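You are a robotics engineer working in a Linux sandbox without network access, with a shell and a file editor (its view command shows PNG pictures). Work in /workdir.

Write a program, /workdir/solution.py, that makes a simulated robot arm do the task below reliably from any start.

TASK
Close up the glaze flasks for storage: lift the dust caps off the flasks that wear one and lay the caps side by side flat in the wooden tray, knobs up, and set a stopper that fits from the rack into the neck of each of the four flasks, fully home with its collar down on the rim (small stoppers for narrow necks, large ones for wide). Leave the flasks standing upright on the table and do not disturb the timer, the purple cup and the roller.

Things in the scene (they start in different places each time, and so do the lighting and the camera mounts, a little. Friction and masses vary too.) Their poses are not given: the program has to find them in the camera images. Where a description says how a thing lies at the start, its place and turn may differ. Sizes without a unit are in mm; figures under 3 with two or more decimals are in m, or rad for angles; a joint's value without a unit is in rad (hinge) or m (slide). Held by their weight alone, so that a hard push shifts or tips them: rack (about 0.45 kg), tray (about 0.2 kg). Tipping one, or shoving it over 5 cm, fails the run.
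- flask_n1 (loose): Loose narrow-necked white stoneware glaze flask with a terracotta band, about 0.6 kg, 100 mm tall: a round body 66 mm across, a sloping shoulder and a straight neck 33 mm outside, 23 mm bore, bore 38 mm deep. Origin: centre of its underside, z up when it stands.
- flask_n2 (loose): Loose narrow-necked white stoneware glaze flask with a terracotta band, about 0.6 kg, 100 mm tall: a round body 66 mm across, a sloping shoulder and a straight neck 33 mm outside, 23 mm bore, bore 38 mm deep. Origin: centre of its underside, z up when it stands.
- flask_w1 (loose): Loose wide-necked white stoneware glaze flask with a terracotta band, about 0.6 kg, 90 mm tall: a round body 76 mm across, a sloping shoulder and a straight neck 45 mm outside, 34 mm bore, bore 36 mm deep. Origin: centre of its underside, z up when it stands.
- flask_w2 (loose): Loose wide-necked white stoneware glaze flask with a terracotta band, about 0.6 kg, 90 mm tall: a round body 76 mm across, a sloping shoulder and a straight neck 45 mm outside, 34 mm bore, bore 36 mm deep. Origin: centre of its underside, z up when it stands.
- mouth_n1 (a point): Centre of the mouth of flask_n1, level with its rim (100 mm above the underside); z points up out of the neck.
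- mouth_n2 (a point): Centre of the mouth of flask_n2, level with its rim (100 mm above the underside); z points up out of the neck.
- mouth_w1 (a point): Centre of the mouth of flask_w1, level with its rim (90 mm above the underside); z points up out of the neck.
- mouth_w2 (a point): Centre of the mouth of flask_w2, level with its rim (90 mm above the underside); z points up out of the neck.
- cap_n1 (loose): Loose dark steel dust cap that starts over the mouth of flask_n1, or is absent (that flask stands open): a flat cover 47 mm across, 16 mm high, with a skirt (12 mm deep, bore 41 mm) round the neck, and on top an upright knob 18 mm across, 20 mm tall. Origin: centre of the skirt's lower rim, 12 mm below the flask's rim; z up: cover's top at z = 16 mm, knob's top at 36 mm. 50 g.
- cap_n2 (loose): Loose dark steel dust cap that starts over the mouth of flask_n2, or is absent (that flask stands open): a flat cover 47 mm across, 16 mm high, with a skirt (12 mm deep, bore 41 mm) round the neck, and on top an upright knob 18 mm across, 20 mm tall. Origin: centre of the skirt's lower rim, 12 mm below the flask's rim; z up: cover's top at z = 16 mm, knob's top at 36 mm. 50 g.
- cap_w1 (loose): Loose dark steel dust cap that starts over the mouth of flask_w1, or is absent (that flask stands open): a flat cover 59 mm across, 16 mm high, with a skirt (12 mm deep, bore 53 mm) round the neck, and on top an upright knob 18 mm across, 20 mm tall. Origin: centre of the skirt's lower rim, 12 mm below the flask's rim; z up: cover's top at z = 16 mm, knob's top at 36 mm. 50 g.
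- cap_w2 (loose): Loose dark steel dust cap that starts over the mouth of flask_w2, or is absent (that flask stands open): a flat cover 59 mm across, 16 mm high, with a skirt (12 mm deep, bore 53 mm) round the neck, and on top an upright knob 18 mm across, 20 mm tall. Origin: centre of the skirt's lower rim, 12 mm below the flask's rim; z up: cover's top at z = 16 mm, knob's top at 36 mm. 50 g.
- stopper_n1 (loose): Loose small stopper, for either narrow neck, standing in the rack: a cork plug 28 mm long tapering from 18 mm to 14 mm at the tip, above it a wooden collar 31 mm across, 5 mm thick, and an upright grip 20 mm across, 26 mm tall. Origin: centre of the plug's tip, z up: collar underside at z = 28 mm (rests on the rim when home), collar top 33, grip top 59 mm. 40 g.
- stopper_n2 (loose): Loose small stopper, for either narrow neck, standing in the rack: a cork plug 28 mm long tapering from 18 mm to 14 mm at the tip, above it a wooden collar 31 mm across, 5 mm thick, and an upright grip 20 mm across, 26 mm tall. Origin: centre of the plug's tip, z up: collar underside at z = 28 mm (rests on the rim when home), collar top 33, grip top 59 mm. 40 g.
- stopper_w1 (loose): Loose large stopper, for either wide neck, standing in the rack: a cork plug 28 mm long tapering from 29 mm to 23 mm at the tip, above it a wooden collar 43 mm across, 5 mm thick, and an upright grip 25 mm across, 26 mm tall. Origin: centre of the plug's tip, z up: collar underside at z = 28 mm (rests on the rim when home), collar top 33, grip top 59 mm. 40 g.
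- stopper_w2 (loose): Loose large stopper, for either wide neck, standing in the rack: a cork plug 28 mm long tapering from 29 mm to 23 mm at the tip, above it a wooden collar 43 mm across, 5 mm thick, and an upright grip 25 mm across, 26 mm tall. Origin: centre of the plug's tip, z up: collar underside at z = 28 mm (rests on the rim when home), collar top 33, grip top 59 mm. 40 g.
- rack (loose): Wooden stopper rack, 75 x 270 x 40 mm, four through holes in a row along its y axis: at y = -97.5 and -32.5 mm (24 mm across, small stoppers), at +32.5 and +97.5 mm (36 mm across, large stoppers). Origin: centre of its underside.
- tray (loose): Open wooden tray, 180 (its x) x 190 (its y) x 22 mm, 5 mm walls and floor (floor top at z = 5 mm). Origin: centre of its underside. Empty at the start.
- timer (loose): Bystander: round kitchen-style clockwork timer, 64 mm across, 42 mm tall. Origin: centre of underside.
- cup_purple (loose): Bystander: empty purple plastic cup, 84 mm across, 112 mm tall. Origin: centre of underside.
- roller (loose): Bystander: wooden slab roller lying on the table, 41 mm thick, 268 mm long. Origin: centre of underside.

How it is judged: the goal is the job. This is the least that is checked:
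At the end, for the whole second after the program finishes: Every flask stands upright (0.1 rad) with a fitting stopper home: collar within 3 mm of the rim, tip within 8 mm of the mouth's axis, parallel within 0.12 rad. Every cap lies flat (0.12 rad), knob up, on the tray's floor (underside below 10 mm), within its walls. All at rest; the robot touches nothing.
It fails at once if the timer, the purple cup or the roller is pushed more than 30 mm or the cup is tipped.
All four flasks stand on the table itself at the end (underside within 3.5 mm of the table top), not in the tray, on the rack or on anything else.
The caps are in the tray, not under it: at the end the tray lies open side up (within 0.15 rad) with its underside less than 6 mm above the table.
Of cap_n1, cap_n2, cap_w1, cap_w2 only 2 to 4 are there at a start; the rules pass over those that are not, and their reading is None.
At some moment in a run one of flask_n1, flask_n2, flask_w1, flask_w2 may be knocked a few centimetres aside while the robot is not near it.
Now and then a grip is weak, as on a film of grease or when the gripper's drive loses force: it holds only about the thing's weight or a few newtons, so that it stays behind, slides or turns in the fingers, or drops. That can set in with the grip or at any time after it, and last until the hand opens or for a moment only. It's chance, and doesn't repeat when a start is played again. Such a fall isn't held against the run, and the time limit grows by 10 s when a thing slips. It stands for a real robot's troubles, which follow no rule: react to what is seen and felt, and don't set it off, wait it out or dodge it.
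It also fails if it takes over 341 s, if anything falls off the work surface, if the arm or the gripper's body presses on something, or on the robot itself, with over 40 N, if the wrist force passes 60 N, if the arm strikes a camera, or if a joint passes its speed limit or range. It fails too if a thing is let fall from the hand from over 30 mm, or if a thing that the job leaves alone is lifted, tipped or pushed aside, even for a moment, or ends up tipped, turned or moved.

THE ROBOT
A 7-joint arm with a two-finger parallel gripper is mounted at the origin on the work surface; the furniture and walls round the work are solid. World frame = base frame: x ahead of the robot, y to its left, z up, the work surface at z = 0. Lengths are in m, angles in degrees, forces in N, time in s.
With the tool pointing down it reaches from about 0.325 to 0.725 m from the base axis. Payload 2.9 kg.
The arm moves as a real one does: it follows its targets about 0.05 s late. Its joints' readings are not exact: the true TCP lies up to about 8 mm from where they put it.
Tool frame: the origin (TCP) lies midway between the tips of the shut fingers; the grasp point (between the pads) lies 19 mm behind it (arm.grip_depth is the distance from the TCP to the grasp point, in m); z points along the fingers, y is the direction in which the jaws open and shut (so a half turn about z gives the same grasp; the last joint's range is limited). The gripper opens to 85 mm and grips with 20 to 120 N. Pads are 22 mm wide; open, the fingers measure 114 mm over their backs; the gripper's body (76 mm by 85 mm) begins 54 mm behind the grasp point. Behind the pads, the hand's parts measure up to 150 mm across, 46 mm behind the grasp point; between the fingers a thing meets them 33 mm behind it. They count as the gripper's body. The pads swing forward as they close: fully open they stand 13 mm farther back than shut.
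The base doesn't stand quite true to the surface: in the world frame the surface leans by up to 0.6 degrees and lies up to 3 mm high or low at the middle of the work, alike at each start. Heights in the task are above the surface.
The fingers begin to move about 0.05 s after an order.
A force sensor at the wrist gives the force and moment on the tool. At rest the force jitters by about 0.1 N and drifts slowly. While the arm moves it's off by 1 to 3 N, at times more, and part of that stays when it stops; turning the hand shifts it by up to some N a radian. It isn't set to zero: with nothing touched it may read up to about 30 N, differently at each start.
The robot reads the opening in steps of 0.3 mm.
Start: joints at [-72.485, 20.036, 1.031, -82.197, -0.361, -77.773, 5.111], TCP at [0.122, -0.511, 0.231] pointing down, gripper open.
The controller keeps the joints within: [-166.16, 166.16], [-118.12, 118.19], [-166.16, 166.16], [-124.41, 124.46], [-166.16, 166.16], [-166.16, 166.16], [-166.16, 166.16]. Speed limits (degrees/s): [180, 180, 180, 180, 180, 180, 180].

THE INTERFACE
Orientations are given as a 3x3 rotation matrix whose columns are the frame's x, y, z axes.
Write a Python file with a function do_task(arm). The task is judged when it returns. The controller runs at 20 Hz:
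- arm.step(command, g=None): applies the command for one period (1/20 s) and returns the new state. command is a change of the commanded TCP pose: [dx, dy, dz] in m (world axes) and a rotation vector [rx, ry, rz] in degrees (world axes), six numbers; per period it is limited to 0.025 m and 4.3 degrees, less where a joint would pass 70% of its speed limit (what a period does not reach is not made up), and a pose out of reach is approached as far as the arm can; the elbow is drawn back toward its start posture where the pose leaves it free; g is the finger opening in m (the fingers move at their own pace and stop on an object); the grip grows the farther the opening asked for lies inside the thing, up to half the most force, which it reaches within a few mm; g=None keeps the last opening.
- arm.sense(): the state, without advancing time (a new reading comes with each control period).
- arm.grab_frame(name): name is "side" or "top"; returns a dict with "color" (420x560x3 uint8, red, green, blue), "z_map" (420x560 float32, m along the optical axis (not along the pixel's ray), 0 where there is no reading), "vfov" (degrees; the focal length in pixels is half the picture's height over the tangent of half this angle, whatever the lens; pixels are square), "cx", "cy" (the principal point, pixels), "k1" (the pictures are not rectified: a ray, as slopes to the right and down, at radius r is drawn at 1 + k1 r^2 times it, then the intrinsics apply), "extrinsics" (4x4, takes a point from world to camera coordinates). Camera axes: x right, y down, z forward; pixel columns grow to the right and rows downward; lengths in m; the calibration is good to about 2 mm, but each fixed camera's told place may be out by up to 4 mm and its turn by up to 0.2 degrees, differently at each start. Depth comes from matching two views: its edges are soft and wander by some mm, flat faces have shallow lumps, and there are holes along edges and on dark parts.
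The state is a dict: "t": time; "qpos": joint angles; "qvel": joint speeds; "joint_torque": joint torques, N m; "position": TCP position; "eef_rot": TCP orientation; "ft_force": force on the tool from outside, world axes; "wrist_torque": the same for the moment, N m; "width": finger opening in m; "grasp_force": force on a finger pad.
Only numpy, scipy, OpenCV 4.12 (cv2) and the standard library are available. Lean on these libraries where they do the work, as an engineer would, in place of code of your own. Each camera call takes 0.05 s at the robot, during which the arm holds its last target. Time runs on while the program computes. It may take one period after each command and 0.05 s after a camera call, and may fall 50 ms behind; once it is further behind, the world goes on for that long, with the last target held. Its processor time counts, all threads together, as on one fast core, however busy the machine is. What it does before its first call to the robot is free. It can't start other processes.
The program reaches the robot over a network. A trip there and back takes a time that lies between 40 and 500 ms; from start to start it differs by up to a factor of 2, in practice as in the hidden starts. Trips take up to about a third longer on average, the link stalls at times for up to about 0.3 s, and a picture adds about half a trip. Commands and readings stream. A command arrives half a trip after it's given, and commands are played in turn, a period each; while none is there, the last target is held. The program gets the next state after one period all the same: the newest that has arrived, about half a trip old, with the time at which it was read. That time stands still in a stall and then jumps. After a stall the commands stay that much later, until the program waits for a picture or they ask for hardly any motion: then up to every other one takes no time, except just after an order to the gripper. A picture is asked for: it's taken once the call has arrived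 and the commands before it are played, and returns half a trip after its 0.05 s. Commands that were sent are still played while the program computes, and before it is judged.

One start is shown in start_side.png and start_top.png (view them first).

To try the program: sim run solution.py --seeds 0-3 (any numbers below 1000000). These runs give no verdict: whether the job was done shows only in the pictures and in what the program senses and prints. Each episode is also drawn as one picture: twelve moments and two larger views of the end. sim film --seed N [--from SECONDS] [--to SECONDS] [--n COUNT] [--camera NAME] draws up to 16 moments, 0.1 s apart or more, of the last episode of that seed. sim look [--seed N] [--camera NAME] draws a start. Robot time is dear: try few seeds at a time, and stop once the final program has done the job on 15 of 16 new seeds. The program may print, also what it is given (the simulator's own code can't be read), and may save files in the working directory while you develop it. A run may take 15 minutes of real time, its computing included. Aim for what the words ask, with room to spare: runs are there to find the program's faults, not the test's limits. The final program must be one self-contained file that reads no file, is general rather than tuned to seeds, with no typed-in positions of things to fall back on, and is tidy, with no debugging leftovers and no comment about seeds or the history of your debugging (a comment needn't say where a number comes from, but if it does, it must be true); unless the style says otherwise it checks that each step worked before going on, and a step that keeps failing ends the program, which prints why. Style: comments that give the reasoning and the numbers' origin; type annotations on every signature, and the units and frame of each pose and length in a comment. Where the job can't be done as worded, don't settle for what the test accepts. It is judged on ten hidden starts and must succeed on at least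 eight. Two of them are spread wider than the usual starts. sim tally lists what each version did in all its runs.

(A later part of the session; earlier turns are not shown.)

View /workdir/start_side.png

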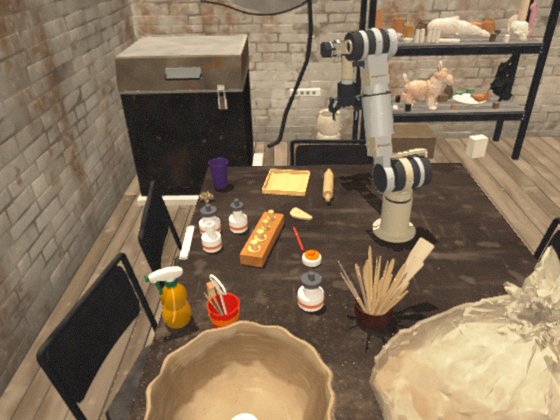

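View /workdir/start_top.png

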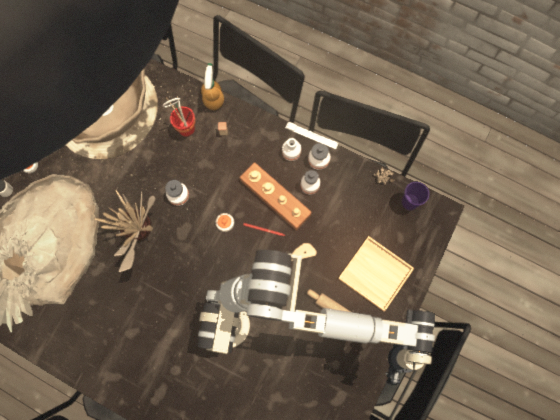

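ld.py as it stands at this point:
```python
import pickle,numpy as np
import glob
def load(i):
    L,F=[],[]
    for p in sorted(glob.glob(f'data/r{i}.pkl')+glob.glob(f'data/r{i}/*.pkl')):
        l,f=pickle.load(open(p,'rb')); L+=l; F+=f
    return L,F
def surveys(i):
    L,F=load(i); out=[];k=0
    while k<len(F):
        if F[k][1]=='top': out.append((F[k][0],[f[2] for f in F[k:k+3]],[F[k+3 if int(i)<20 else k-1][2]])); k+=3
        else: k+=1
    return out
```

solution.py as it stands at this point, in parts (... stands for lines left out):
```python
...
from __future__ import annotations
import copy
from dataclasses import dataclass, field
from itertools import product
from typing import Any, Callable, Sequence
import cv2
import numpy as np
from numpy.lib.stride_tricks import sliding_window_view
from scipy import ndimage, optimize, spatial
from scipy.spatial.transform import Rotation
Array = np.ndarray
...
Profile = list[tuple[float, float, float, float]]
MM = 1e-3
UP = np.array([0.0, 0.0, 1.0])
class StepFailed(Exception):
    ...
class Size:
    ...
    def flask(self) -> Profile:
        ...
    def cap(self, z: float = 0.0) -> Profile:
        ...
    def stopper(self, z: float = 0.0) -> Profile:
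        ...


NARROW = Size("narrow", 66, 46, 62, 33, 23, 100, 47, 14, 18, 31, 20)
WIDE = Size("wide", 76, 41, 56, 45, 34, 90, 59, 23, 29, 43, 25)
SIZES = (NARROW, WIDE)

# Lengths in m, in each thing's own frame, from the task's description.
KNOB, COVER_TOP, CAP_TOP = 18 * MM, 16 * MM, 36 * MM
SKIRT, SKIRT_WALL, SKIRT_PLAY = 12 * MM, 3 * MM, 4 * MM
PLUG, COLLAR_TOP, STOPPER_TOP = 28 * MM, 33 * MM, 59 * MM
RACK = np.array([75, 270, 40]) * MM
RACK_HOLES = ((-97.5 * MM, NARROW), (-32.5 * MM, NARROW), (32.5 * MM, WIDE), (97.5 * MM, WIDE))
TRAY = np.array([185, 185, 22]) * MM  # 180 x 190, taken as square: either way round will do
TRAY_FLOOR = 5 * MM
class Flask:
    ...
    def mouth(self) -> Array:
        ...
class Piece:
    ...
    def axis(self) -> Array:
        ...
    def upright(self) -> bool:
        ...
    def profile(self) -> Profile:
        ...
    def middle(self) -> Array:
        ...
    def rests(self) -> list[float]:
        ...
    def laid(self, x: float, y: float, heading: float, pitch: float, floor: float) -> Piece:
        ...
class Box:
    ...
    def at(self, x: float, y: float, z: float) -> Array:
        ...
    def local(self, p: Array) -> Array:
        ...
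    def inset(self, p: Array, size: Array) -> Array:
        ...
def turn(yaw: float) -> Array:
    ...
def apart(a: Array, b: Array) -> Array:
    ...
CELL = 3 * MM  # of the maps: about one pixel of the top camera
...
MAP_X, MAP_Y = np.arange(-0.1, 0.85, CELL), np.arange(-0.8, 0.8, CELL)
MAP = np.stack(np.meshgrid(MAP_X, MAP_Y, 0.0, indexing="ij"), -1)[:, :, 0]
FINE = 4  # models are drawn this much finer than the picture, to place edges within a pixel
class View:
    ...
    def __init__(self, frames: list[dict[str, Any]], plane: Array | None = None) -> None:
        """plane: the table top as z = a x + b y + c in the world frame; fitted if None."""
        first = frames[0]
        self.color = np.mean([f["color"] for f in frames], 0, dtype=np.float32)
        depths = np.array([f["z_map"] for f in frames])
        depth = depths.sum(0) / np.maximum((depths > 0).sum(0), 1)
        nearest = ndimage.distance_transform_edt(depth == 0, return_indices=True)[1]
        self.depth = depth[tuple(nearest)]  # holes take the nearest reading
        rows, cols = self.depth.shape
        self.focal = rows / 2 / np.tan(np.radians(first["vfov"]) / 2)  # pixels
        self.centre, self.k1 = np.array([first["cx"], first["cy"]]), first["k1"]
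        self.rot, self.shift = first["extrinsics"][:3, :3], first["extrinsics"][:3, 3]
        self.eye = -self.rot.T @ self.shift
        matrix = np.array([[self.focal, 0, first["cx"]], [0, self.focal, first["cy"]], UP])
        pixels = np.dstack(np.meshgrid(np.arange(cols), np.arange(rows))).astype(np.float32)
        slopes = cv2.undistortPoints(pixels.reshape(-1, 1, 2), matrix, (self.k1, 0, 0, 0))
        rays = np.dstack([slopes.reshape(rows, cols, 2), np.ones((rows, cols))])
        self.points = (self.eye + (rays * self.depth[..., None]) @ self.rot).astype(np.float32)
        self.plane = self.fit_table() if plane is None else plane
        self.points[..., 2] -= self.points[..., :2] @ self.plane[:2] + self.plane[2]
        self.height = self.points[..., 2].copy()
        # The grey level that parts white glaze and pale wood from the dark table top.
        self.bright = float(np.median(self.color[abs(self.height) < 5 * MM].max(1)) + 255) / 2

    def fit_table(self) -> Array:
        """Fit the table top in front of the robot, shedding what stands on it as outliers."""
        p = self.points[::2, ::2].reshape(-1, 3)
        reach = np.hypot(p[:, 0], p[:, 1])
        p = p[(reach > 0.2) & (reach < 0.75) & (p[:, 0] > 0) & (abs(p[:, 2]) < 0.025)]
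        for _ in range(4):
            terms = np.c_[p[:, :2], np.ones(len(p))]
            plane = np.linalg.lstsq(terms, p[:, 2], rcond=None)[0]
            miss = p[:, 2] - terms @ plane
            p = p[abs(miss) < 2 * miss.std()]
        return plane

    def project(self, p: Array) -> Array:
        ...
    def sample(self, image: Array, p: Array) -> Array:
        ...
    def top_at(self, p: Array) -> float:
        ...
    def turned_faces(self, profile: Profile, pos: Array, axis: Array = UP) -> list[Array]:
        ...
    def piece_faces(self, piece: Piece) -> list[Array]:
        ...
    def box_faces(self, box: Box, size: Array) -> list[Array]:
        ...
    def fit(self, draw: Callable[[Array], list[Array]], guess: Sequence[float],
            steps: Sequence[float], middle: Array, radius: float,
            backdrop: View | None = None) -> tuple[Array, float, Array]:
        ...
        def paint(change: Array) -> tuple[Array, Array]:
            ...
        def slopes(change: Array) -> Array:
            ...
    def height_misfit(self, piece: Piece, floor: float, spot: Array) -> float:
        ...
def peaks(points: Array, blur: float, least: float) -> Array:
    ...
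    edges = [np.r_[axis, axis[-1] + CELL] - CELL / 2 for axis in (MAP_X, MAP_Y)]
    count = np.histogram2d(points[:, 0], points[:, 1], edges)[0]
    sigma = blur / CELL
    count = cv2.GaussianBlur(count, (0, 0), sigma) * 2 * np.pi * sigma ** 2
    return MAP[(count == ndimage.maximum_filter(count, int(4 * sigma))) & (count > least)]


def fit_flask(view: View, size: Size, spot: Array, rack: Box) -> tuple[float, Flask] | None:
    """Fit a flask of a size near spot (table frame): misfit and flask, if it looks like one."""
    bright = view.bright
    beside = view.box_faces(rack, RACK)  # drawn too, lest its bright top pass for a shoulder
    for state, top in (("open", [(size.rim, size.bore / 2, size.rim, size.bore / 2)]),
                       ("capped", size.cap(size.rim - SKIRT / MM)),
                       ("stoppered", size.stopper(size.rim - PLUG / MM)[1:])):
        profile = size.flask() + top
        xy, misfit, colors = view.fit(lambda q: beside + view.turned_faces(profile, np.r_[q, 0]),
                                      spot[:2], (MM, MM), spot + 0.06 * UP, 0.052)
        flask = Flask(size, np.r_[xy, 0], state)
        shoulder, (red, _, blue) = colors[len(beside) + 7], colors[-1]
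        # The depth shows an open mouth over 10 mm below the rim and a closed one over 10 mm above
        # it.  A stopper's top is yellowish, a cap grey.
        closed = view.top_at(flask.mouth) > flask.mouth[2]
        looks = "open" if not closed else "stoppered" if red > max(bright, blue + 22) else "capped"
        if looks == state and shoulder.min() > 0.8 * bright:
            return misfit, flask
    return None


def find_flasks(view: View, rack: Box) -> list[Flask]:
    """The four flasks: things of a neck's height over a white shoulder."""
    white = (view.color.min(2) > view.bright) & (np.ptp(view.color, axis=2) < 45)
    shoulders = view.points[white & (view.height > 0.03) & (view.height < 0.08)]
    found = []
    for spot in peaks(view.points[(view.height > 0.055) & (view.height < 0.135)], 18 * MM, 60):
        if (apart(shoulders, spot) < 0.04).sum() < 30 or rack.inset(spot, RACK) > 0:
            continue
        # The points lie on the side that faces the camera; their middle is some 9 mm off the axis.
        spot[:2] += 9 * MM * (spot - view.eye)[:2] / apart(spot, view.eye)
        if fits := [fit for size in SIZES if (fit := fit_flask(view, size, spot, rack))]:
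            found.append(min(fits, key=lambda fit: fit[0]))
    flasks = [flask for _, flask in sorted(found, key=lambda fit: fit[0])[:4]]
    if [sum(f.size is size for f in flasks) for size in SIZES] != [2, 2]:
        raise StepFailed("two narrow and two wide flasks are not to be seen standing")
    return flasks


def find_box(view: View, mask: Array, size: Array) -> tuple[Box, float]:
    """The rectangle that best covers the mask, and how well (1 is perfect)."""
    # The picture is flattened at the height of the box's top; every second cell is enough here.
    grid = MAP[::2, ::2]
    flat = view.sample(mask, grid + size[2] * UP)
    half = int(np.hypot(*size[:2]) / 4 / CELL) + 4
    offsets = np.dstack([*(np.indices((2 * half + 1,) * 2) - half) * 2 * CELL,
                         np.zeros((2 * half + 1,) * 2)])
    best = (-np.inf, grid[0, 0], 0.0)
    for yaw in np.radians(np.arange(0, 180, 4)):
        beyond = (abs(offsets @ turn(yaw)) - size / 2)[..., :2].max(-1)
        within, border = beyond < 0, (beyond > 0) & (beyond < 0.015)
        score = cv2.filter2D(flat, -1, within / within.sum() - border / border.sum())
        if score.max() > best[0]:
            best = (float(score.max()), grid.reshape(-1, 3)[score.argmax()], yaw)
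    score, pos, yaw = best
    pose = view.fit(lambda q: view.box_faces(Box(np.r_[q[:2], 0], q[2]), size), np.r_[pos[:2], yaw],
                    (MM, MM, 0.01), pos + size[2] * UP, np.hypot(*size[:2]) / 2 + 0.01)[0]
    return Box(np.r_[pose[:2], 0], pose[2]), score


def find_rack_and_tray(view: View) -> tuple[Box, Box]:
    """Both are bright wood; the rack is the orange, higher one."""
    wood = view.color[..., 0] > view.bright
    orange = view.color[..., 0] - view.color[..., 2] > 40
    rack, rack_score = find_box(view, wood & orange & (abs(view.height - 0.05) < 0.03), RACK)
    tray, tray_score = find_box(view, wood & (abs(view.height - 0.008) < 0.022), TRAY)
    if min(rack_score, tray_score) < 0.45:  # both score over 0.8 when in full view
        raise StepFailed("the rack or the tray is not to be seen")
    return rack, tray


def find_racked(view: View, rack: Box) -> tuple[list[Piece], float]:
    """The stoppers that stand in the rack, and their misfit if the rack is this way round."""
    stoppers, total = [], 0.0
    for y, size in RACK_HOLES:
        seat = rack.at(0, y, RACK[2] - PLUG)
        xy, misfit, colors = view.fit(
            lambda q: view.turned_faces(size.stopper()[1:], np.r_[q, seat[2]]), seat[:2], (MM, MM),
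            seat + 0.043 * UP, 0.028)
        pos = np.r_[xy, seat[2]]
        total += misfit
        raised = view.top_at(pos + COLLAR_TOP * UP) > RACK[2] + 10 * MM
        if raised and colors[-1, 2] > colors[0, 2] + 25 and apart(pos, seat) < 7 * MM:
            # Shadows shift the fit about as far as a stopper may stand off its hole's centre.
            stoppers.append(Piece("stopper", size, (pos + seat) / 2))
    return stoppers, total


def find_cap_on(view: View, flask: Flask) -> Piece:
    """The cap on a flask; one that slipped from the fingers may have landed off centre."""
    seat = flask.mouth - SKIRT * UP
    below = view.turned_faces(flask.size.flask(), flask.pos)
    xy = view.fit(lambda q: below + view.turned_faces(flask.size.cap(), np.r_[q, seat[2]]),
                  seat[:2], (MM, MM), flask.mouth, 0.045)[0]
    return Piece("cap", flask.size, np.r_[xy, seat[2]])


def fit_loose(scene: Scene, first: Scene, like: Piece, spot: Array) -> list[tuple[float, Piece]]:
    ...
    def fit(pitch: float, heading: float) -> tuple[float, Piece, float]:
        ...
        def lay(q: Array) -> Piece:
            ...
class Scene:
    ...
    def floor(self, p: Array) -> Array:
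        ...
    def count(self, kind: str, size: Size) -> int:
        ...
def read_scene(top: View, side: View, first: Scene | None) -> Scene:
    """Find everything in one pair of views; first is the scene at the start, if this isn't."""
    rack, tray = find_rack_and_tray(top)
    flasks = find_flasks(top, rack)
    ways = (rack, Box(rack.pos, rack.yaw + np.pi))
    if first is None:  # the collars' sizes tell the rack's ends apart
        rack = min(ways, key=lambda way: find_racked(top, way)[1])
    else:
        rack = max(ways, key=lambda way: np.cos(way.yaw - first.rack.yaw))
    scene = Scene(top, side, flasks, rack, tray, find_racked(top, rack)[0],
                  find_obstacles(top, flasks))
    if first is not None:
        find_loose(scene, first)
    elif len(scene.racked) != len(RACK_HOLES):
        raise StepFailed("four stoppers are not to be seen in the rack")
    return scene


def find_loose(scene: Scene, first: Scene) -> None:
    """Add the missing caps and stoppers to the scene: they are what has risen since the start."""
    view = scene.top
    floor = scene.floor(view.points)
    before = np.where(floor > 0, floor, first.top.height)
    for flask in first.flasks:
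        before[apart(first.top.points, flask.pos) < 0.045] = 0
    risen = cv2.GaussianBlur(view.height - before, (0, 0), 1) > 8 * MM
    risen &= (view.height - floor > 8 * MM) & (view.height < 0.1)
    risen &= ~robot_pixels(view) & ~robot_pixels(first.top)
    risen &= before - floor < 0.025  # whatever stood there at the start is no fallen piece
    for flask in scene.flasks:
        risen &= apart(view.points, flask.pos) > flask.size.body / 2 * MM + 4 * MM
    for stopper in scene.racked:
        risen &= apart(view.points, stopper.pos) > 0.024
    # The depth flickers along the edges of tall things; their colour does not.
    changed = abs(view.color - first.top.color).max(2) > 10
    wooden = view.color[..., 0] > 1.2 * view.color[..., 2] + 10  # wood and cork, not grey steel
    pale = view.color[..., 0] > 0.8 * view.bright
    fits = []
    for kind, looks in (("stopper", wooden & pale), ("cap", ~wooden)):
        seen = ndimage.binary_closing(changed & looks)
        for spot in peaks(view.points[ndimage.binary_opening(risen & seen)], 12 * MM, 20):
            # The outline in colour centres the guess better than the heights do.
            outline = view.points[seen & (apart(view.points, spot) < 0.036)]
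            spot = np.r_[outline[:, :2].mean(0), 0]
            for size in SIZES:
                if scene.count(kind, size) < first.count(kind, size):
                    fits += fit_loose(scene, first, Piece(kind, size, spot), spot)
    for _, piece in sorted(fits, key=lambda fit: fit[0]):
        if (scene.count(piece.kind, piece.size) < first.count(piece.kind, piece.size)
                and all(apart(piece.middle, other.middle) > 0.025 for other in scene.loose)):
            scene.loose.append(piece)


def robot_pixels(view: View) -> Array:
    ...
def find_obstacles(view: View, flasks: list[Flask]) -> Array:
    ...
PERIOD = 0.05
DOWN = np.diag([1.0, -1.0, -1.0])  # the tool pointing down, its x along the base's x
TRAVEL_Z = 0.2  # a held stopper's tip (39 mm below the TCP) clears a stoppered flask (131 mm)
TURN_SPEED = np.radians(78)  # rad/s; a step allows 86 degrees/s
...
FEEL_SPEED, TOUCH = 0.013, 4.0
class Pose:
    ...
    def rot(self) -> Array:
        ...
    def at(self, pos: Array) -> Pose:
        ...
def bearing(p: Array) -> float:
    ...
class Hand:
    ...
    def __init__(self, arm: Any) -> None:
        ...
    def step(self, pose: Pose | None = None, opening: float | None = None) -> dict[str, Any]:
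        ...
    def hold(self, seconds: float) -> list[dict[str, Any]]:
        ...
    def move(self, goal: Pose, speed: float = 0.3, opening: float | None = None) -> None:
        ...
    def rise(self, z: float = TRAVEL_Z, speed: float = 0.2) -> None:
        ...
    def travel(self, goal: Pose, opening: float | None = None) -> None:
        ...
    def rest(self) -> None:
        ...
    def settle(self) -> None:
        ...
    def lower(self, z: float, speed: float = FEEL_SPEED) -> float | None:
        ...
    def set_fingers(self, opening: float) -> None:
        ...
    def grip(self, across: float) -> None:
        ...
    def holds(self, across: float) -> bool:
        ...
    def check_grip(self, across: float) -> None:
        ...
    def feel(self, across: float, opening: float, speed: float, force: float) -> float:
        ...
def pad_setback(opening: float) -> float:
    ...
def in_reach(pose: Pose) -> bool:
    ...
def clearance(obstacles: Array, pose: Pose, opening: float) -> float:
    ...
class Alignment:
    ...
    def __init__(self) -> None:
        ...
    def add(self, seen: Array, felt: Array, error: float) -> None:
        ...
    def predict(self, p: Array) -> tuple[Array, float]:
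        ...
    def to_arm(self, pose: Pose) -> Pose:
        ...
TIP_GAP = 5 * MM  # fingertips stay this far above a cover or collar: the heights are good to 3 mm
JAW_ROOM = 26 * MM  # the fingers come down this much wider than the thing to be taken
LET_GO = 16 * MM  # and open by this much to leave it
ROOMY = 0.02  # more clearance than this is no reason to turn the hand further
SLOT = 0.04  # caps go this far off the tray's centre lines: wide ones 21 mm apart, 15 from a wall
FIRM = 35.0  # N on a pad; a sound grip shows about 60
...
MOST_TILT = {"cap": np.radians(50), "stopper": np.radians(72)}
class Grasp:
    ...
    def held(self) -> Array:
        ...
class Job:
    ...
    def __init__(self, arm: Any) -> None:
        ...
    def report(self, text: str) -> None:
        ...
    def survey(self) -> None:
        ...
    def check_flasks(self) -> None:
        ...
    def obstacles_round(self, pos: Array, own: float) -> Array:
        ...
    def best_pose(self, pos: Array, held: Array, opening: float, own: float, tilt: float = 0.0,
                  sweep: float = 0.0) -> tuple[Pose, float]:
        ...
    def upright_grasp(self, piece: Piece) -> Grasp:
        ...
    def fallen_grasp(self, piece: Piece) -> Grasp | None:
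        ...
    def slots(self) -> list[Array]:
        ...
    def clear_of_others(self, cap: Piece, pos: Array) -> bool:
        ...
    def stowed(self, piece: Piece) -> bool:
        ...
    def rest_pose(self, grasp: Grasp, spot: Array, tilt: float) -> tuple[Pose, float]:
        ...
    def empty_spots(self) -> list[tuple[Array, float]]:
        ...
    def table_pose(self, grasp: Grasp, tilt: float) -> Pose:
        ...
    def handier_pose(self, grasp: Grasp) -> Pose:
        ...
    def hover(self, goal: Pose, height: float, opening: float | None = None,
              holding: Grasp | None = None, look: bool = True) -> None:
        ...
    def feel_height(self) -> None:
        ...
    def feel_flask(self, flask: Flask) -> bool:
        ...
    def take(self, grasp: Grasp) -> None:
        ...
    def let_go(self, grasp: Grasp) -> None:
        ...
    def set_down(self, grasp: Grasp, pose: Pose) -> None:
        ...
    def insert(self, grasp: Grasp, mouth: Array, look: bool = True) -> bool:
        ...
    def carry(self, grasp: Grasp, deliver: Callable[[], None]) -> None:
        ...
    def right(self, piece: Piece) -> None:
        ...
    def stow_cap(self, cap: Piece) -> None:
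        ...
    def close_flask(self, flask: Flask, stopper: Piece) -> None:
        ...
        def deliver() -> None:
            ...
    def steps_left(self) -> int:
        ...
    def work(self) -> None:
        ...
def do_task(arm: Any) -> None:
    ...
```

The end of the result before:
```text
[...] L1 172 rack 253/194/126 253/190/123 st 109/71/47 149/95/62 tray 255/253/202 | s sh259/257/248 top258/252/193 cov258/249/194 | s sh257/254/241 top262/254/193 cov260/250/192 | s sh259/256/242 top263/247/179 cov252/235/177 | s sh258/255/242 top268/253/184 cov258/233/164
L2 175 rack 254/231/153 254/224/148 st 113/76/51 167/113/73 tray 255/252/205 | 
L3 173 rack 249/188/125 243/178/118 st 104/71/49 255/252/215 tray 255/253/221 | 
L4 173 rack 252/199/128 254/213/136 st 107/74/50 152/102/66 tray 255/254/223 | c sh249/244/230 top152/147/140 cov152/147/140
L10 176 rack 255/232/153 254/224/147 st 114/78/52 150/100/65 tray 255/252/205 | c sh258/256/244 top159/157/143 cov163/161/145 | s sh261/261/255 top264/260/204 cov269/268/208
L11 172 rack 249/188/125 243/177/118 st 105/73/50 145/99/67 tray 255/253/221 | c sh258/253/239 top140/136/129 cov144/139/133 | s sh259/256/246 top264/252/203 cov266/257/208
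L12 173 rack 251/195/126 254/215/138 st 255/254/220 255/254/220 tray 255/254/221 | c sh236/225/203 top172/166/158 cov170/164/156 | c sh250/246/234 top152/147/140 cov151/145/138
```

```bash
cd /workdir && cp solution.py v_before.py && cat > p.py <<'E'
s=open('solution.py').read()
def R(a,b):
    global s
    assert s.count(a)==1,a
    s=s.replace(a,b)
R('''        # The grey level that parts white glaze and pale wood from the dark table top.
        self.bright = float(np.median(self.color[abs(self.height) < 5 * MM].max(1)) + 255) / 2
''','''        # The grey level that parts the dark table top (about 90) from white glaze and pale wood,
        # even in the arm's shadow, which dims them to about 175.
        self.bright = 1.5 * float(np.median(self.color[abs(self.height) < 5 * MM].max(1)))

    def unshaded(self) -> View:
        """This view with all that is bright dimmed to one level, which evens out its shadows."""
        view, level = copy.copy(self), 1.2 * self.bright
        view.color = self.color * level / np.maximum(self.color.max(2, keepdims=True), level)
        return view
''')
R('''def fit_flask(view''','''def looks_wooden(color: Array) -> Array:
    """Whether colours are wood or cork rather than steel.

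    Blue over red is up to 0.6 on wood and over 0.8 on steel; only wood is overexposed.
    """
    return (color[..., 2] < 0.75 * color[..., 0]) | (color[..., 0] > 240)


def fit_flask(view''')
R('''    bright = view.bright
    beside''','''    beside''')
R('''        shoulder, (red, _, blue) = colors[len(beside) + 7], colors[-1]
        # The depth shows an open mouth over 10 mm below the rim and a closed one over 10 mm above
        # it.  A stopper's top is yellowish, a cap grey.
        closed = view.top_at(flask.mouth) > flask.mouth[2]
        looks = "open" if not closed else "stoppered" if red > max(bright, blue + 22) else "capped"
        if looks == state and shoulder.min() > 0.8 * bright:
''','''        shoulder = colors[len(beside) + 7]
        # The depth shows an open mouth over 10 mm below the rim, a closed one over 10 mm above it.
        closed = view.top_at(flask.mouth) > flask.mouth[2]
        looks = "open" if not closed else "stoppered" if looks_wooden(colors[-1]) else "capped"
        if looks == state and shoulder.max() > view.bright and shoulder[2] > 0.75 * shoulder[0]:
''')
R('''    white = (view.color.min(2) > view.bright) & (np.ptp(view.color, axis=2) < 45)''',
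'''    white = (view.color[..., 0] > view.bright) & (view.color[..., 2] > 0.8 * view.color[..., 0])''')
R('''    pose = view.fit(lambda q: view.box_faces(Box(np.r_[q[:2], 0], q[2]), size), np.r_[pos[:2], yaw],
                    (MM, MM, 0.01), pos + size[2] * UP, np.hypot(*size[:2]) / 2 + 0.01)[0]
''','''    pose = view.unshaded().fit(
        lambda q: view.box_faces(Box(np.r_[q[:2], 0], q[2]), size), np.r_[pos[:2], yaw],
        (MM, MM, 0.01), pos + size[2] * UP, np.hypot(*size[:2]) / 2 + 0.01)[0]
''')
R('''    orange = view.color[..., 0] - view.color[..., 2] > 40
''','''    orange = view.color[..., 2] < 0.75 * view.color[..., 0]
''')
a=s.index('def find_racked'); b=s.index('def find_cap_on')
s=s[:a]+'''def collar_score(view: View, rack: Box) -> float:
    """Positive if the large stoppers stand where they belong with the rack this way round.

    A circle between the two collars' sizes runs over a large collar, which is paler than the rack,
    but round a small one.  Each point is set against the rack just outside it, in the same light.
    """
    angles = np.linspace(0, 2 * np.pi, 24, endpoint=False)
    ring = np.c_[np.cos(angles), np.sin(angles), 0 * angles]
    circles = np.array([(NARROW.collar + WIDE.collar) / 4, WIDE.collar / 2 + 7])[:, None, None] * MM
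    score = 0.0
    for y, size in RACK_HOLES:
        inner, outer = view.sample(view.color[..., 2], rack.at(0, y, RACK[2]) + circles * ring)
        score += np.median(inner / outer) * (1 if size is WIDE else -1)
    return score


def find_racked(view: View, rack: Box) -> list[Piece]:
    """The stoppers that stand in the rack."""
    stoppers = []
    for y, size in RACK_HOLES:
        seat = rack.at(0, y, RACK[2] - PLUG)
        xy, _, colors = view.fit(
            lambda q: view.turned_faces(size.stopper()[1:], np.r_[q, seat[2]]), seat[:2], (MM, MM),
            seat + 0.043 * UP, 0.028)
        # The depth shows a grip some 20 to 30 mm above the rack; an empty hole is dark.
        raised = view.top_at(seat + COLLAR_TOP * UP) > RACK[2] + 10 * MM
        if raised and looks_wooden(colors[-1]) and colors[-1, 0] > view.bright:
            # A plug has 3 mm of play in its hole, and shadows shift the fit as far or farther.
            off = np.r_[xy - seat[:2], 0]
            off *= 0.5 * min(1, 4 * MM / max(np.linalg.norm(off), MM))
            stoppers.append(Piece("stopper", size, seat + off))
    return stoppers


'''+s[b:]
R('''    if first is None:  # the collars' sizes tell the rack's ends apart
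        rack = min(ways, key=lambda way: find_racked(top, way)[1])''','''    if first is None:
        rack = max(ways, key=lambda way: collar_score(top, way))''')
R('''    scene = Scene(top, side, flasks, rack, tray, find_racked(top, rack)[0],
                  find_obstacles(top, flasks))''','''    scene = Scene(top, side, flasks, rack, tray, find_racked(top, rack),
                  find_obstacles(top, flasks))''')
R('''    wooden = view.color[..., 0] > 1.2 * view.color[..., 2] + 10  # wood and cork, not grey steel
    pale = view.color[..., 0] > 0.8 * view.bright
''','''    wooden, pale = looks_wooden(view.color), view.color[..., 0] > view.bright
''')
R('KNOB, COVER_TOP, CAP_TOP = 18 * MM, 16 * MM, 36 * MM','COVER_TOP = 16 * MM') if s.count('KNOB')==1 and s.count('CAP_TOP')==1 else print('KNOB used')
open('solution.py','w').write(s)
E
python3 p.py
cat > t13.py <<'E'
import sys,copy
import solution as N, v_before as O
from solution import *
from ld import surveys
rng=np.random.default_rng(int(sys.argv[1]))
def shade(top,v,target):
    u=v.project(target)+rng.normal(0,6,2); a=rng.uniform(0,np.pi); w=rng.uniform(15,45)
    yy,xx=np.indices((420,560)); m=(abs((xx-u[0])*np.cos(a)+(yy-u[1])*np.sin(a)-rng.uniform(-w,w))<w).astype(np.float32)
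    m=cv2.GaussianBlur(m,(0,0),.7)[...,None]
    return [dict(f,color=(f['color']*(1-.32*m)).astype(np.uint8)) for f in top]
def cmp(a,b):
    if len(a.flasks)!=4: return '?'
    e=[];bad=''
    for f in a.flasks:
        g=min(b.flasks,key=lambda g:apart(g.pos,f.pos)); e.append(apart(g.pos,f.pos)*1e3)
        if g.size.name!=f.size.name or g.state!=f.state: bad+=' BADFLASK'
    r=[apart(p.pos,q.pos)*1e3 for p,q in zip(a.racked,b.racked)]
    return f'fl{max(e):.1f} rk{apart(a.rack.pos,b.rack.pos)*1e3:.1f} st{max(r):.1f} tr{apart(a.tray.pos,b.tray.pos)*1e3:.1f} cs{collar_score(b.top,b.rack):.2f}'+bad
for i in range(20+int(sys.argv[1]),44,4):
    t,top,side=surveys(i)[0]
    v=View(top); sd=View(side); sc=read_scene(v,sd,None)
    try: o=cmp(O.read_scene(O.View(top),O.View(side),None),sc)
    except O.StepFailed: o=f'oldfail {collar_score(v,sc.rack):.2f}'
    out=[]
    for tg in (sc.rack.pos,sc.tray.pos,sc.flasks[0].pos,sc.flasks[2].pos):
        try: out.append(cmp(sc,read_scene(View(shade(top,v,tg+.04*UP)),sd,None)))
        except StepFailed as e: out.append('FAIL '+str(e)[:14])
    print(i,round(v.bright),round(np.degrees(sc.rack.yaw)%360),o,' || ',' | '.join(out),flush=True)
E
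for k in 0 1 2 3; do OMP_NUM_THREADS=1 python3 t13.py $k > o$k.txt 2>&1 & done; wait; cat o[0-3].txt | sort
```

```text
20 140 350 fl0.0 rk2.7 st2.0 tr3.4 cs0.68  ||  FAIL four stoppers  | FAIL four stoppers  | fl2.0 rk0.1 st0.2 tr0.1 cs0.68 | FAIL four stoppers 
21 140 356 fl0.0 rk0.3 st0.3 tr3.5 cs0.58  ||  FAIL four stoppers  | FAIL four stoppers  | fl0.8 rk0.8 st0.6 tr0.3 cs0.54 | fl0.3 rk0.3 st0.3 tr0.2 cs0.58
22 160 5 fl0.0 rk0.9 st0.8 tr0.2 cs0.60  ||  FAIL four stoppers  | fl0.0 rk0.2 st0.3 tr5.2 cs0.60 | fl0.2 rk1.6 st2.9 tr3.0 cs0.60 | fl0.0 rk1.1 st1.0 tr0.9 cs0.57
23 140 20 fl0.0 rk1.0 st0.5 tr1.2 cs1.07  ||  FAIL four stoppers  | FAIL four stoppers  | FAIL four stoppers  | FAIL four stoppers 
24 131 22 fl0.0 rk2.6 st1.5 tr2.3 cs0.61  ||  FAIL four stoppers  | fl0.1 rk0.2 st0.2 tr1.1 cs0.61 | FAIL four stoppers  | fl1.3 rk3.2 st1.9 tr1.3 cs0.70
25 137 28 fl0.0 rk0.9 st0.6 tr4.3 cs0.74  ||  FAIL four stoppers  | fl0.0 rk0.1 st0.2 tr5.3 cs0.74 | FAIL four stoppers  | fl0.3 rk0.4 st0.2 tr3.9 cs0.74
26 125 338 fl0.1 rk1.8 st1.0 tr2.3 cs0.85  ||  FAIL four stoppers  | fl2.5 rk2.1 st2.6 tr2.1 cs0.85 | FAIL four stoppers  | FAIL four stoppers 
27 124 356 fl0.0 rk0.6 st0.6 tr0.5 cs0.85  ||  fl1.4 rk1.3 st0.8 tr0.0 cs0.91 | fl0.1 rk1.5 st3.6 tr0.9 cs0.77 | fl1.4 rk0.8 st0.5 tr0.7 cs0.84 | fl0.1 rk2.5 st2.1 tr0.9 cs0.70
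28 119 23 fl0.0 rk1.0 st0.9 tr0.2 cs0.79  ||  fl0.4 rk0.2 st0.3 tr1.7 cs0.82 | fl0.6 rk0.8 st0.7 tr0.9 cs0.97 | fl1.7 rk1.4 st1.0 tr0.1 cs0.79 | fl1.7 rk0.9 st0.9 tr1.7 cs0.72
29 134 20 fl0.0 rk0.7 st0.6 tr1.2 cs1.13  ||  FAIL four stoppers  | FAIL four stoppers  | FAIL four stoppers  | FAIL four stoppers 
30 116 9 fl0.0 rk4.5 st2.8 tr5.1 cs0.67  ||  fl3.6 rk5.6 st3.5 tr0.1 cs0.73 | fl0.0 rk0.1 st0.7 tr5.4 cs0.67 | fl0.1 rk0.4 st0.6 tr4.6 cs0.65 | fl0.1 rk5.7 st3.7 tr1.2 cs0.70
31 122 346 fl0.0 rk1.5 st1.2 tr1.3 cs0.61  ||  fl0.3 rk0.7 st1.6 tr0.2 cs0.63 | fl2.7 rk3.4 st5.1 tr0.9 cs0.48 | fl0.2 rk0.0 st0.2 tr0.3 cs0.61 | fl0.1 rk0.6 st0.9 tr0.3 cs0.64
32 123 39 fl0.0 rk3.1 st1.9 tr1.2 cs0.75  ||  fl0.9 rk2.7 st2.1 tr0.5 cs0.79 | fl0.1 rk0.2 st0.2 tr2.2 cs0.74 | fl1.4 rk2.8 st1.8 tr0.9 cs0.72 | fl0.8 rk2.8 st2.1 tr0.6 cs0.79
33 144 2 fl0.0 rk0.8 st0.4 tr0.8 cs0.70  ||  FAIL four stoppers  | fl0.0 rk1.6 st0.9 tr1.6 cs0.65 | FAIL four stoppers  | fl1.8 rk0.0 st0.1 tr1.1 cs0.69
34 139 7 fl0.0 rk0.5 st0.3 tr0.6 cs0.46  ||  FAIL four stoppers  | fl0.0 rk0.4 st0.4 tr1.0 cs0.45 | fl220.8 rk1.3 st3.1 tr1.3 cs0.49 BADFLASK | FAIL four stoppers 
35 140 8 fl0.0 rk0.8 st0.5 tr0.3 cs1.00  ||  FAIL four stoppers  | fl1.9 rk0.3 st0.2 tr0.6 cs1.00 | fl1.5 rk1.6 st1.0 tr0.9 cs1.05 | FAIL four stoppers 
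36 148 354 fl0.0 rk1.0 st0.6 tr2.2 cs0.61  ||  FAIL four stoppers  | fl0.1 rk0.2 st0.2 tr0.8 cs0.61 | fl1.3 rk0.1 st0.2 tr0.5 cs0.60 | FAIL four stoppers 
37 128 8 oldfail 0.64  ||  fl3.7 rk11.4 st205.5 tr0.6 cs0.38 | fl0.0 rk0.2 st0.2 tr2.9 cs0.64 | fl0.6 rk1.4 st1.3 tr1.4 cs0.53 | FAIL two narrow and
38 123 343 fl0.0 rk3.8 st2.0 tr0.2 cs0.46  ||  fl0.6 rk1.9 st1.2 tr1.0 cs0.54 | fl0.0 rk0.2 st0.2 tr1.6 cs0.45 | fl0.8 rk1.7 st1.0 tr0.1 cs0.53 | fl1.3 rk0.3 st0.2 tr0.1 cs0.42
39 134 33 fl0.0 rk1.2 st0.6 tr0.8 cs0.86  ||  FAIL four stoppers  | FAIL four stoppers  | fl0.1 rk0.8 st0.5 tr0.3 cs0.80 | FAIL four stoppers 
40 140 327 fl0.0 rk1.8 st0.9 tr0.3 cs0.93  ||  FAIL four stoppers  | fl0.9 rk0.1 st0.1 tr0.3 cs0.92 | fl1.2 rk0.6 st0.4 tr0.5 cs0.87 | FAIL four stoppers 
41 136 11 fl0.0 rk2.3 st2.3 tr1.0 cs0.80  ||  FAIL two narrow and | fl1.9 rk0.2 st1.1 tr0.8 cs0.82 | fl0.1 rk1.5 st1.3 tr1.6 cs0.69 | fl0.1 rk2.1 st1.8 tr0.3 cs0.87
42 136 1 fl0.0 rk3.1 st2.2 tr3.3 cs0.60  ||  fl0.7 rk4.5 st2.8 tr2.8 cs0.62 | fl0.0 rk0.6 st0.7 tr2.1 cs0.58 | fl0.9 rk3.3 st2.2 tr4.8 cs0.66 | FAIL the rack or th
43 129 21 fl0.0 rk2.1 st1.3 tr1.1 cs0.74  ||  fl0.3 rk2.4 st1.8 tr0.9 cs0.80 | fl0.0 rk0.3 st0.4 tr0.5 cs0.72 | fl0.5 rk0.2 st0.4 tr0.8 cs0.73 | fl1.2 rk1.7 st1.1 tr0.5 cs0.83
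```

```bash
cd /workdir && cat > p.py <<'E'
s=open('solution.py').read()
def R(a,b):
    global s
    assert s.count(a)==1,a
    s=s.replace(a,b)
a=s.index('    def unshaded'); b=s.index('    def fit_table')
s=s[:a]+'''    def unshaded(self, mask: Array) -> View:
        """This view with its shadows evened out, judged by the nearest pixels of a bright thing."""
        inner = ndimage.binary_erosion(mask)
        nearest = ndimage.distance_transform_edt(~inner, return_indices=True)[1]
        light = cv2.dilate(self.color[..., 0], np.ones((3, 3)))[tuple(nearest)]
        view = copy.copy(self)
        view.color = self.color * 255 / np.maximum(light, self.bright)[..., None]
        return view

'''+s[b:]
R('view.unshaded().fit','view.unshaded(mask).fit')
open('solution.py','w').write(s)
s=open('t13.py').read()
R('''    return [dict(f,color=(f['color']*(1-.32*m)).astype(np.uint8)) for f in top]''','''    out=[]
    wood=((abs(v.points-0)[...,2]<.09)&(np.maximum(RK.inset(v.points,RACK),TR.inset(v.points,TRAY))>-.005))
    for f in top:
        c=f['color'].astype(np.float32); b=c[...,2]
        c[...,0]=np.where(c[...,0]>250,np.maximum(c[...,0],np.where(wood,b/.57,b/.87)),c[...,0])
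        c[...,1]=np.where(c[...,1]>246,np.maximum(c[...,1],np.where(wood,b/.7,b/.93)),c[...,1])
        out.append(dict(f,color=np.clip(c*(1-.34*m),0,255).astype(np.uint8)))
    return out''')
R("    try: o=cmp","    RK,TR=sc.rack,sc.tray\n    try: o=cmp")
open('t13.py','w').write(s)
E
python3 p.py
for k in 0 1 2 3; do OMP_NUM_THREADS=1 python3 t13.py $k > o$k.txt 2>&1 & done; wait; cat o[0-3].txt | sort
```

```text
20 140 350 fl0.0 rk0.0 st0.5 tr3.1 cs0.73  ||  fl0.5 rk0.3 st2.4 tr1.2 cs0.75 | fl3.3 rk0.8 st0.4 tr3.8 cs0.72 | fl1.9 rk0.0 st0.1 tr1.2 cs0.73 | fl1.0 rk0.0 st0.6 tr0.7 cs0.74
21 140 356 fl0.0 rk0.3 st0.3 tr3.4 cs0.63  ||  fl1.4 rk0.4 st2.1 tr3.3 cs0.62 | fl0.1 rk0.2 st0.3 tr2.2 cs0.60 | fl0.8 rk0.2 st0.2 tr0.7 cs0.62 | fl0.4 rk0.1 st0.2 tr3.0 cs0.63
22 160 5 fl0.0 rk0.1 st0.3 tr0.2 cs0.60  ||  fl0.2 rk0.2 st2.7 tr0.7 cs0.59 | fl0.0 rk0.1 st0.4 tr5.5 cs0.60 | fl0.2 rk0.3 st1.1 tr3.3 cs0.62 | fl0.0 rk0.3 st0.5 tr0.8 cs0.60
23 140 20 fl0.0 rk0.0 st0.1 tr0.3 cs1.08  ||  fl1.5 rk0.0 st0.3 tr0.4 cs1.09 | fl0.3 rk0.0 st0.5 tr6.3 cs0.96 | fl7.9 rk0.3 st0.6 tr0.7 cs1.07 | fl0.5 rk0.1 st1.5 tr0.5 cs1.14
24 131 22 fl0.0 rk0.0 st0.2 tr2.2 cs0.73  ||  fl0.6 rk0.2 st0.3 tr1.5 cs0.76 | fl0.3 rk0.0 st0.0 tr1.0 cs0.74 | fl1.3 rk0.5 st0.4 tr2.6 cs0.75 | fl1.4 rk0.1 st0.3 tr2.6 cs0.74
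25 137 28 fl0.0 rk0.0 st0.1 tr2.8 cs0.74  ||  fl0.1 rk0.2 st0.5 tr1.7 cs0.69 | fl0.1 rk0.0 st0.2 tr4.1 cs0.73 | fl0.1 rk0.4 st0.5 tr1.3 cs0.73 | fl0.3 rk0.1 st0.2 tr2.8 cs0.73
26 125 338 fl0.1 rk0.5 st0.3 tr3.1 cs0.99  ||  fl1.5 rk0.2 st0.4 tr3.1 cs0.98 | fl2.8 rk0.1 st1.1 tr0.7 cs0.88 | fl1.4 rk0.6 st0.6 tr2.0 cs0.99 | fl1.4 rk0.5 st0.6 tr2.0 cs1.00
27 124 356 fl0.0 rk0.1 st0.1 tr0.2 cs0.86  ||  fl1.5 rk0.0 st0.2 tr0.3 cs0.92 | fl0.1 rk0.8 st1.7 tr1.2 cs0.86 | fl1.5 rk0.1 st0.1 tr1.4 cs0.86 | fl0.1 rk0.2 st0.4 tr1.1 cs0.77
28 119 23 fl0.0 rk0.0 st0.1 tr0.6 cs0.86  ||  fl0.4 rk0.3 st0.4 tr0.8 cs0.86 | fl0.5 rk0.4 st0.5 tr1.7 cs0.93 | fl1.8 rk0.2 st0.2 tr0.6 cs0.80 | fl2.0 rk0.1 st0.4 tr1.8 cs0.86
29 134 20 fl0.0 rk0.2 st0.1 tr0.2 cs1.06  ||  fl1.3 rk0.6 st0.6 tr3.9 cs1.06 | fl1.4 rk0.1 st0.5 tr3.2 cs1.07 | fl1.3 rk0.1 st0.1 tr0.2 cs1.10 | fl0.2 rk0.0 st0.1 tr6.1 cs1.09
30 116 9 fl0.0 rk0.2 st0.3 tr0.9 cs0.78  ||  FAIL two narrow and | fl0.1 rk0.0 st0.3 tr1.2 cs0.78 | fl0.1 rk0.0 st0.3 tr0.6 cs0.79 | fl0.1 rk0.2 st1.1 tr0.5 cs0.76
31 122 345 fl0.0 rk1.8 st1.0 tr0.4 cs0.59  ||  fl0.6 rk0.4 st0.8 tr1.1 cs0.66 | fl3.6 rk0.7 st1.7 tr2.4 cs0.66 | fl0.4 rk0.0 st0.1 tr0.3 cs0.59 | fl0.3 rk0.7 st0.6 tr0.4 cs0.65
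32 123 39 fl0.0 rk0.1 st0.1 tr2.5 cs0.69  ||  fl1.1 rk0.2 st0.3 tr2.2 cs0.72 | fl0.2 rk0.1 st0.2 tr5.0 cs0.70 | fl1.4 rk0.0 st0.3 tr1.8 cs0.70 | fl0.8 rk0.1 st0.2 tr2.2 cs0.71
33 144 2 fl0.0 rk0.0 st0.1 tr1.0 cs0.69  ||  fl0.3 rk1.0 st0.6 tr2.6 cs0.63 | fl0.1 rk1.6 st0.9 tr2.4 cs0.73 | fl0.3 rk0.1 st0.3 tr2.9 cs0.75 | fl1.9 rk0.0 st0.1 tr0.7 cs0.69
34 139 7 fl0.0 rk0.1 st0.1 tr0.3 cs0.47  ||  fl0.6 rk0.1 st2.3 tr0.3 cs0.49 | fl0.1 rk0.0 st0.0 tr2.6 cs0.46 | fl220.7 rk0.2 st2.7 tr0.4 cs0.46 BADFLASK | fl1.4 rk0.1 st1.0 tr0.2 cs0.50
35 140 8 fl0.0 rk0.1 st0.1 tr0.4 cs1.00  ||  fl0.2 rk0.2 st0.2 tr0.4 cs1.03 | fl1.9 rk0.0 st0.1 tr3.2 cs1.01 | fl1.7 rk0.1 st0.2 tr0.2 cs1.03 | fl1.5 rk0.1 st0.2 tr0.2 cs1.00
36 148 354 fl0.0 rk0.2 st0.3 tr2.1 cs0.64  ||  fl0.3 rk0.1 st0.2 tr3.2 cs0.64 | fl0.4 rk0.0 st0.2 tr2.4 cs0.64 | fl1.5 rk0.0 st0.2 tr2.0 cs0.64 | fl1.3 rk0.3 st0.5 tr15.2 cs0.57
37 128 7 oldfail 0.60  ||  fl4.8 rk1.8 st3.6 tr0.3 cs0.43 | fl0.4 rk0.1 st0.5 tr4.1 cs0.60 | fl0.8 rk0.4 st0.6 tr0.3 cs0.60 | FAIL two narrow and
38 123 343 fl0.0 rk0.2 st0.1 tr1.1 cs0.51  ||  fl0.5 rk0.3 st1.0 tr1.0 cs0.57 | fl0.2 rk0.0 st0.1 tr2.1 cs0.51 | fl0.8 rk0.1 st0.1 tr0.3 cs0.49 | fl1.4 rk0.1 st0.1 tr1.1 cs0.50
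39 134 33 fl0.0 rk0.1 st0.1 tr0.9 cs0.89  ||  fl0.1 rk0.1 st1.8 tr0.5 cs0.89 | fl0.1 rk0.1 st0.5 tr0.5 cs0.89 | fl0.6 rk0.3 st0.2 tr1.4 cs0.88 | fl1.4 rk0.1 st0.8 tr0.6 cs0.85
40 140 327 fl0.0 rk0.1 st0.1 tr3.9 cs0.97  ||  fl0.3 rk0.8 st0.5 tr0.6 cs0.97 | fl0.9 rk0.6 st0.4 tr6.3 cs0.95 | fl1.3 rk0.0 st0.0 tr0.6 cs0.97 | fl0.2 rk0.6 st2.1 tr0.3 cs0.98
41 136 11 fl0.0 rk0.1 st0.2 tr0.2 cs0.90  ||  FAIL two narrow and | fl1.6 rk0.0 st0.3 tr2.1 cs0.89 | fl0.2 rk0.0 st2.0 tr3.4 cs0.91 | fl0.3 rk0.2 st0.2 tr0.1 cs0.90
42 136 1 fl0.0 rk0.2 st0.3 tr2.2 cs0.67  ||  fl0.6 rk0.1 st0.5 tr2.2 cs0.65 | fl0.3 rk0.1 st0.2 tr2.5 cs0.67 | fl0.8 rk0.0 st0.2 tr3.7 cs0.67 | FAIL the rack or th
43 129 21 fl0.0 rk0.5 st0.6 tr1.0 cs0.79  ||  fl0.4 rk0.1 st0.5 tr0.4 cs0.77 | fl0.1 rk0.0 st0.1 tr1.1 cs0.80 | fl0.4 rk0.0 st0.4 tr0.9 cs0.80 | fl1.2 rk0.3 st0.6 tr0.3 cs0.82
```

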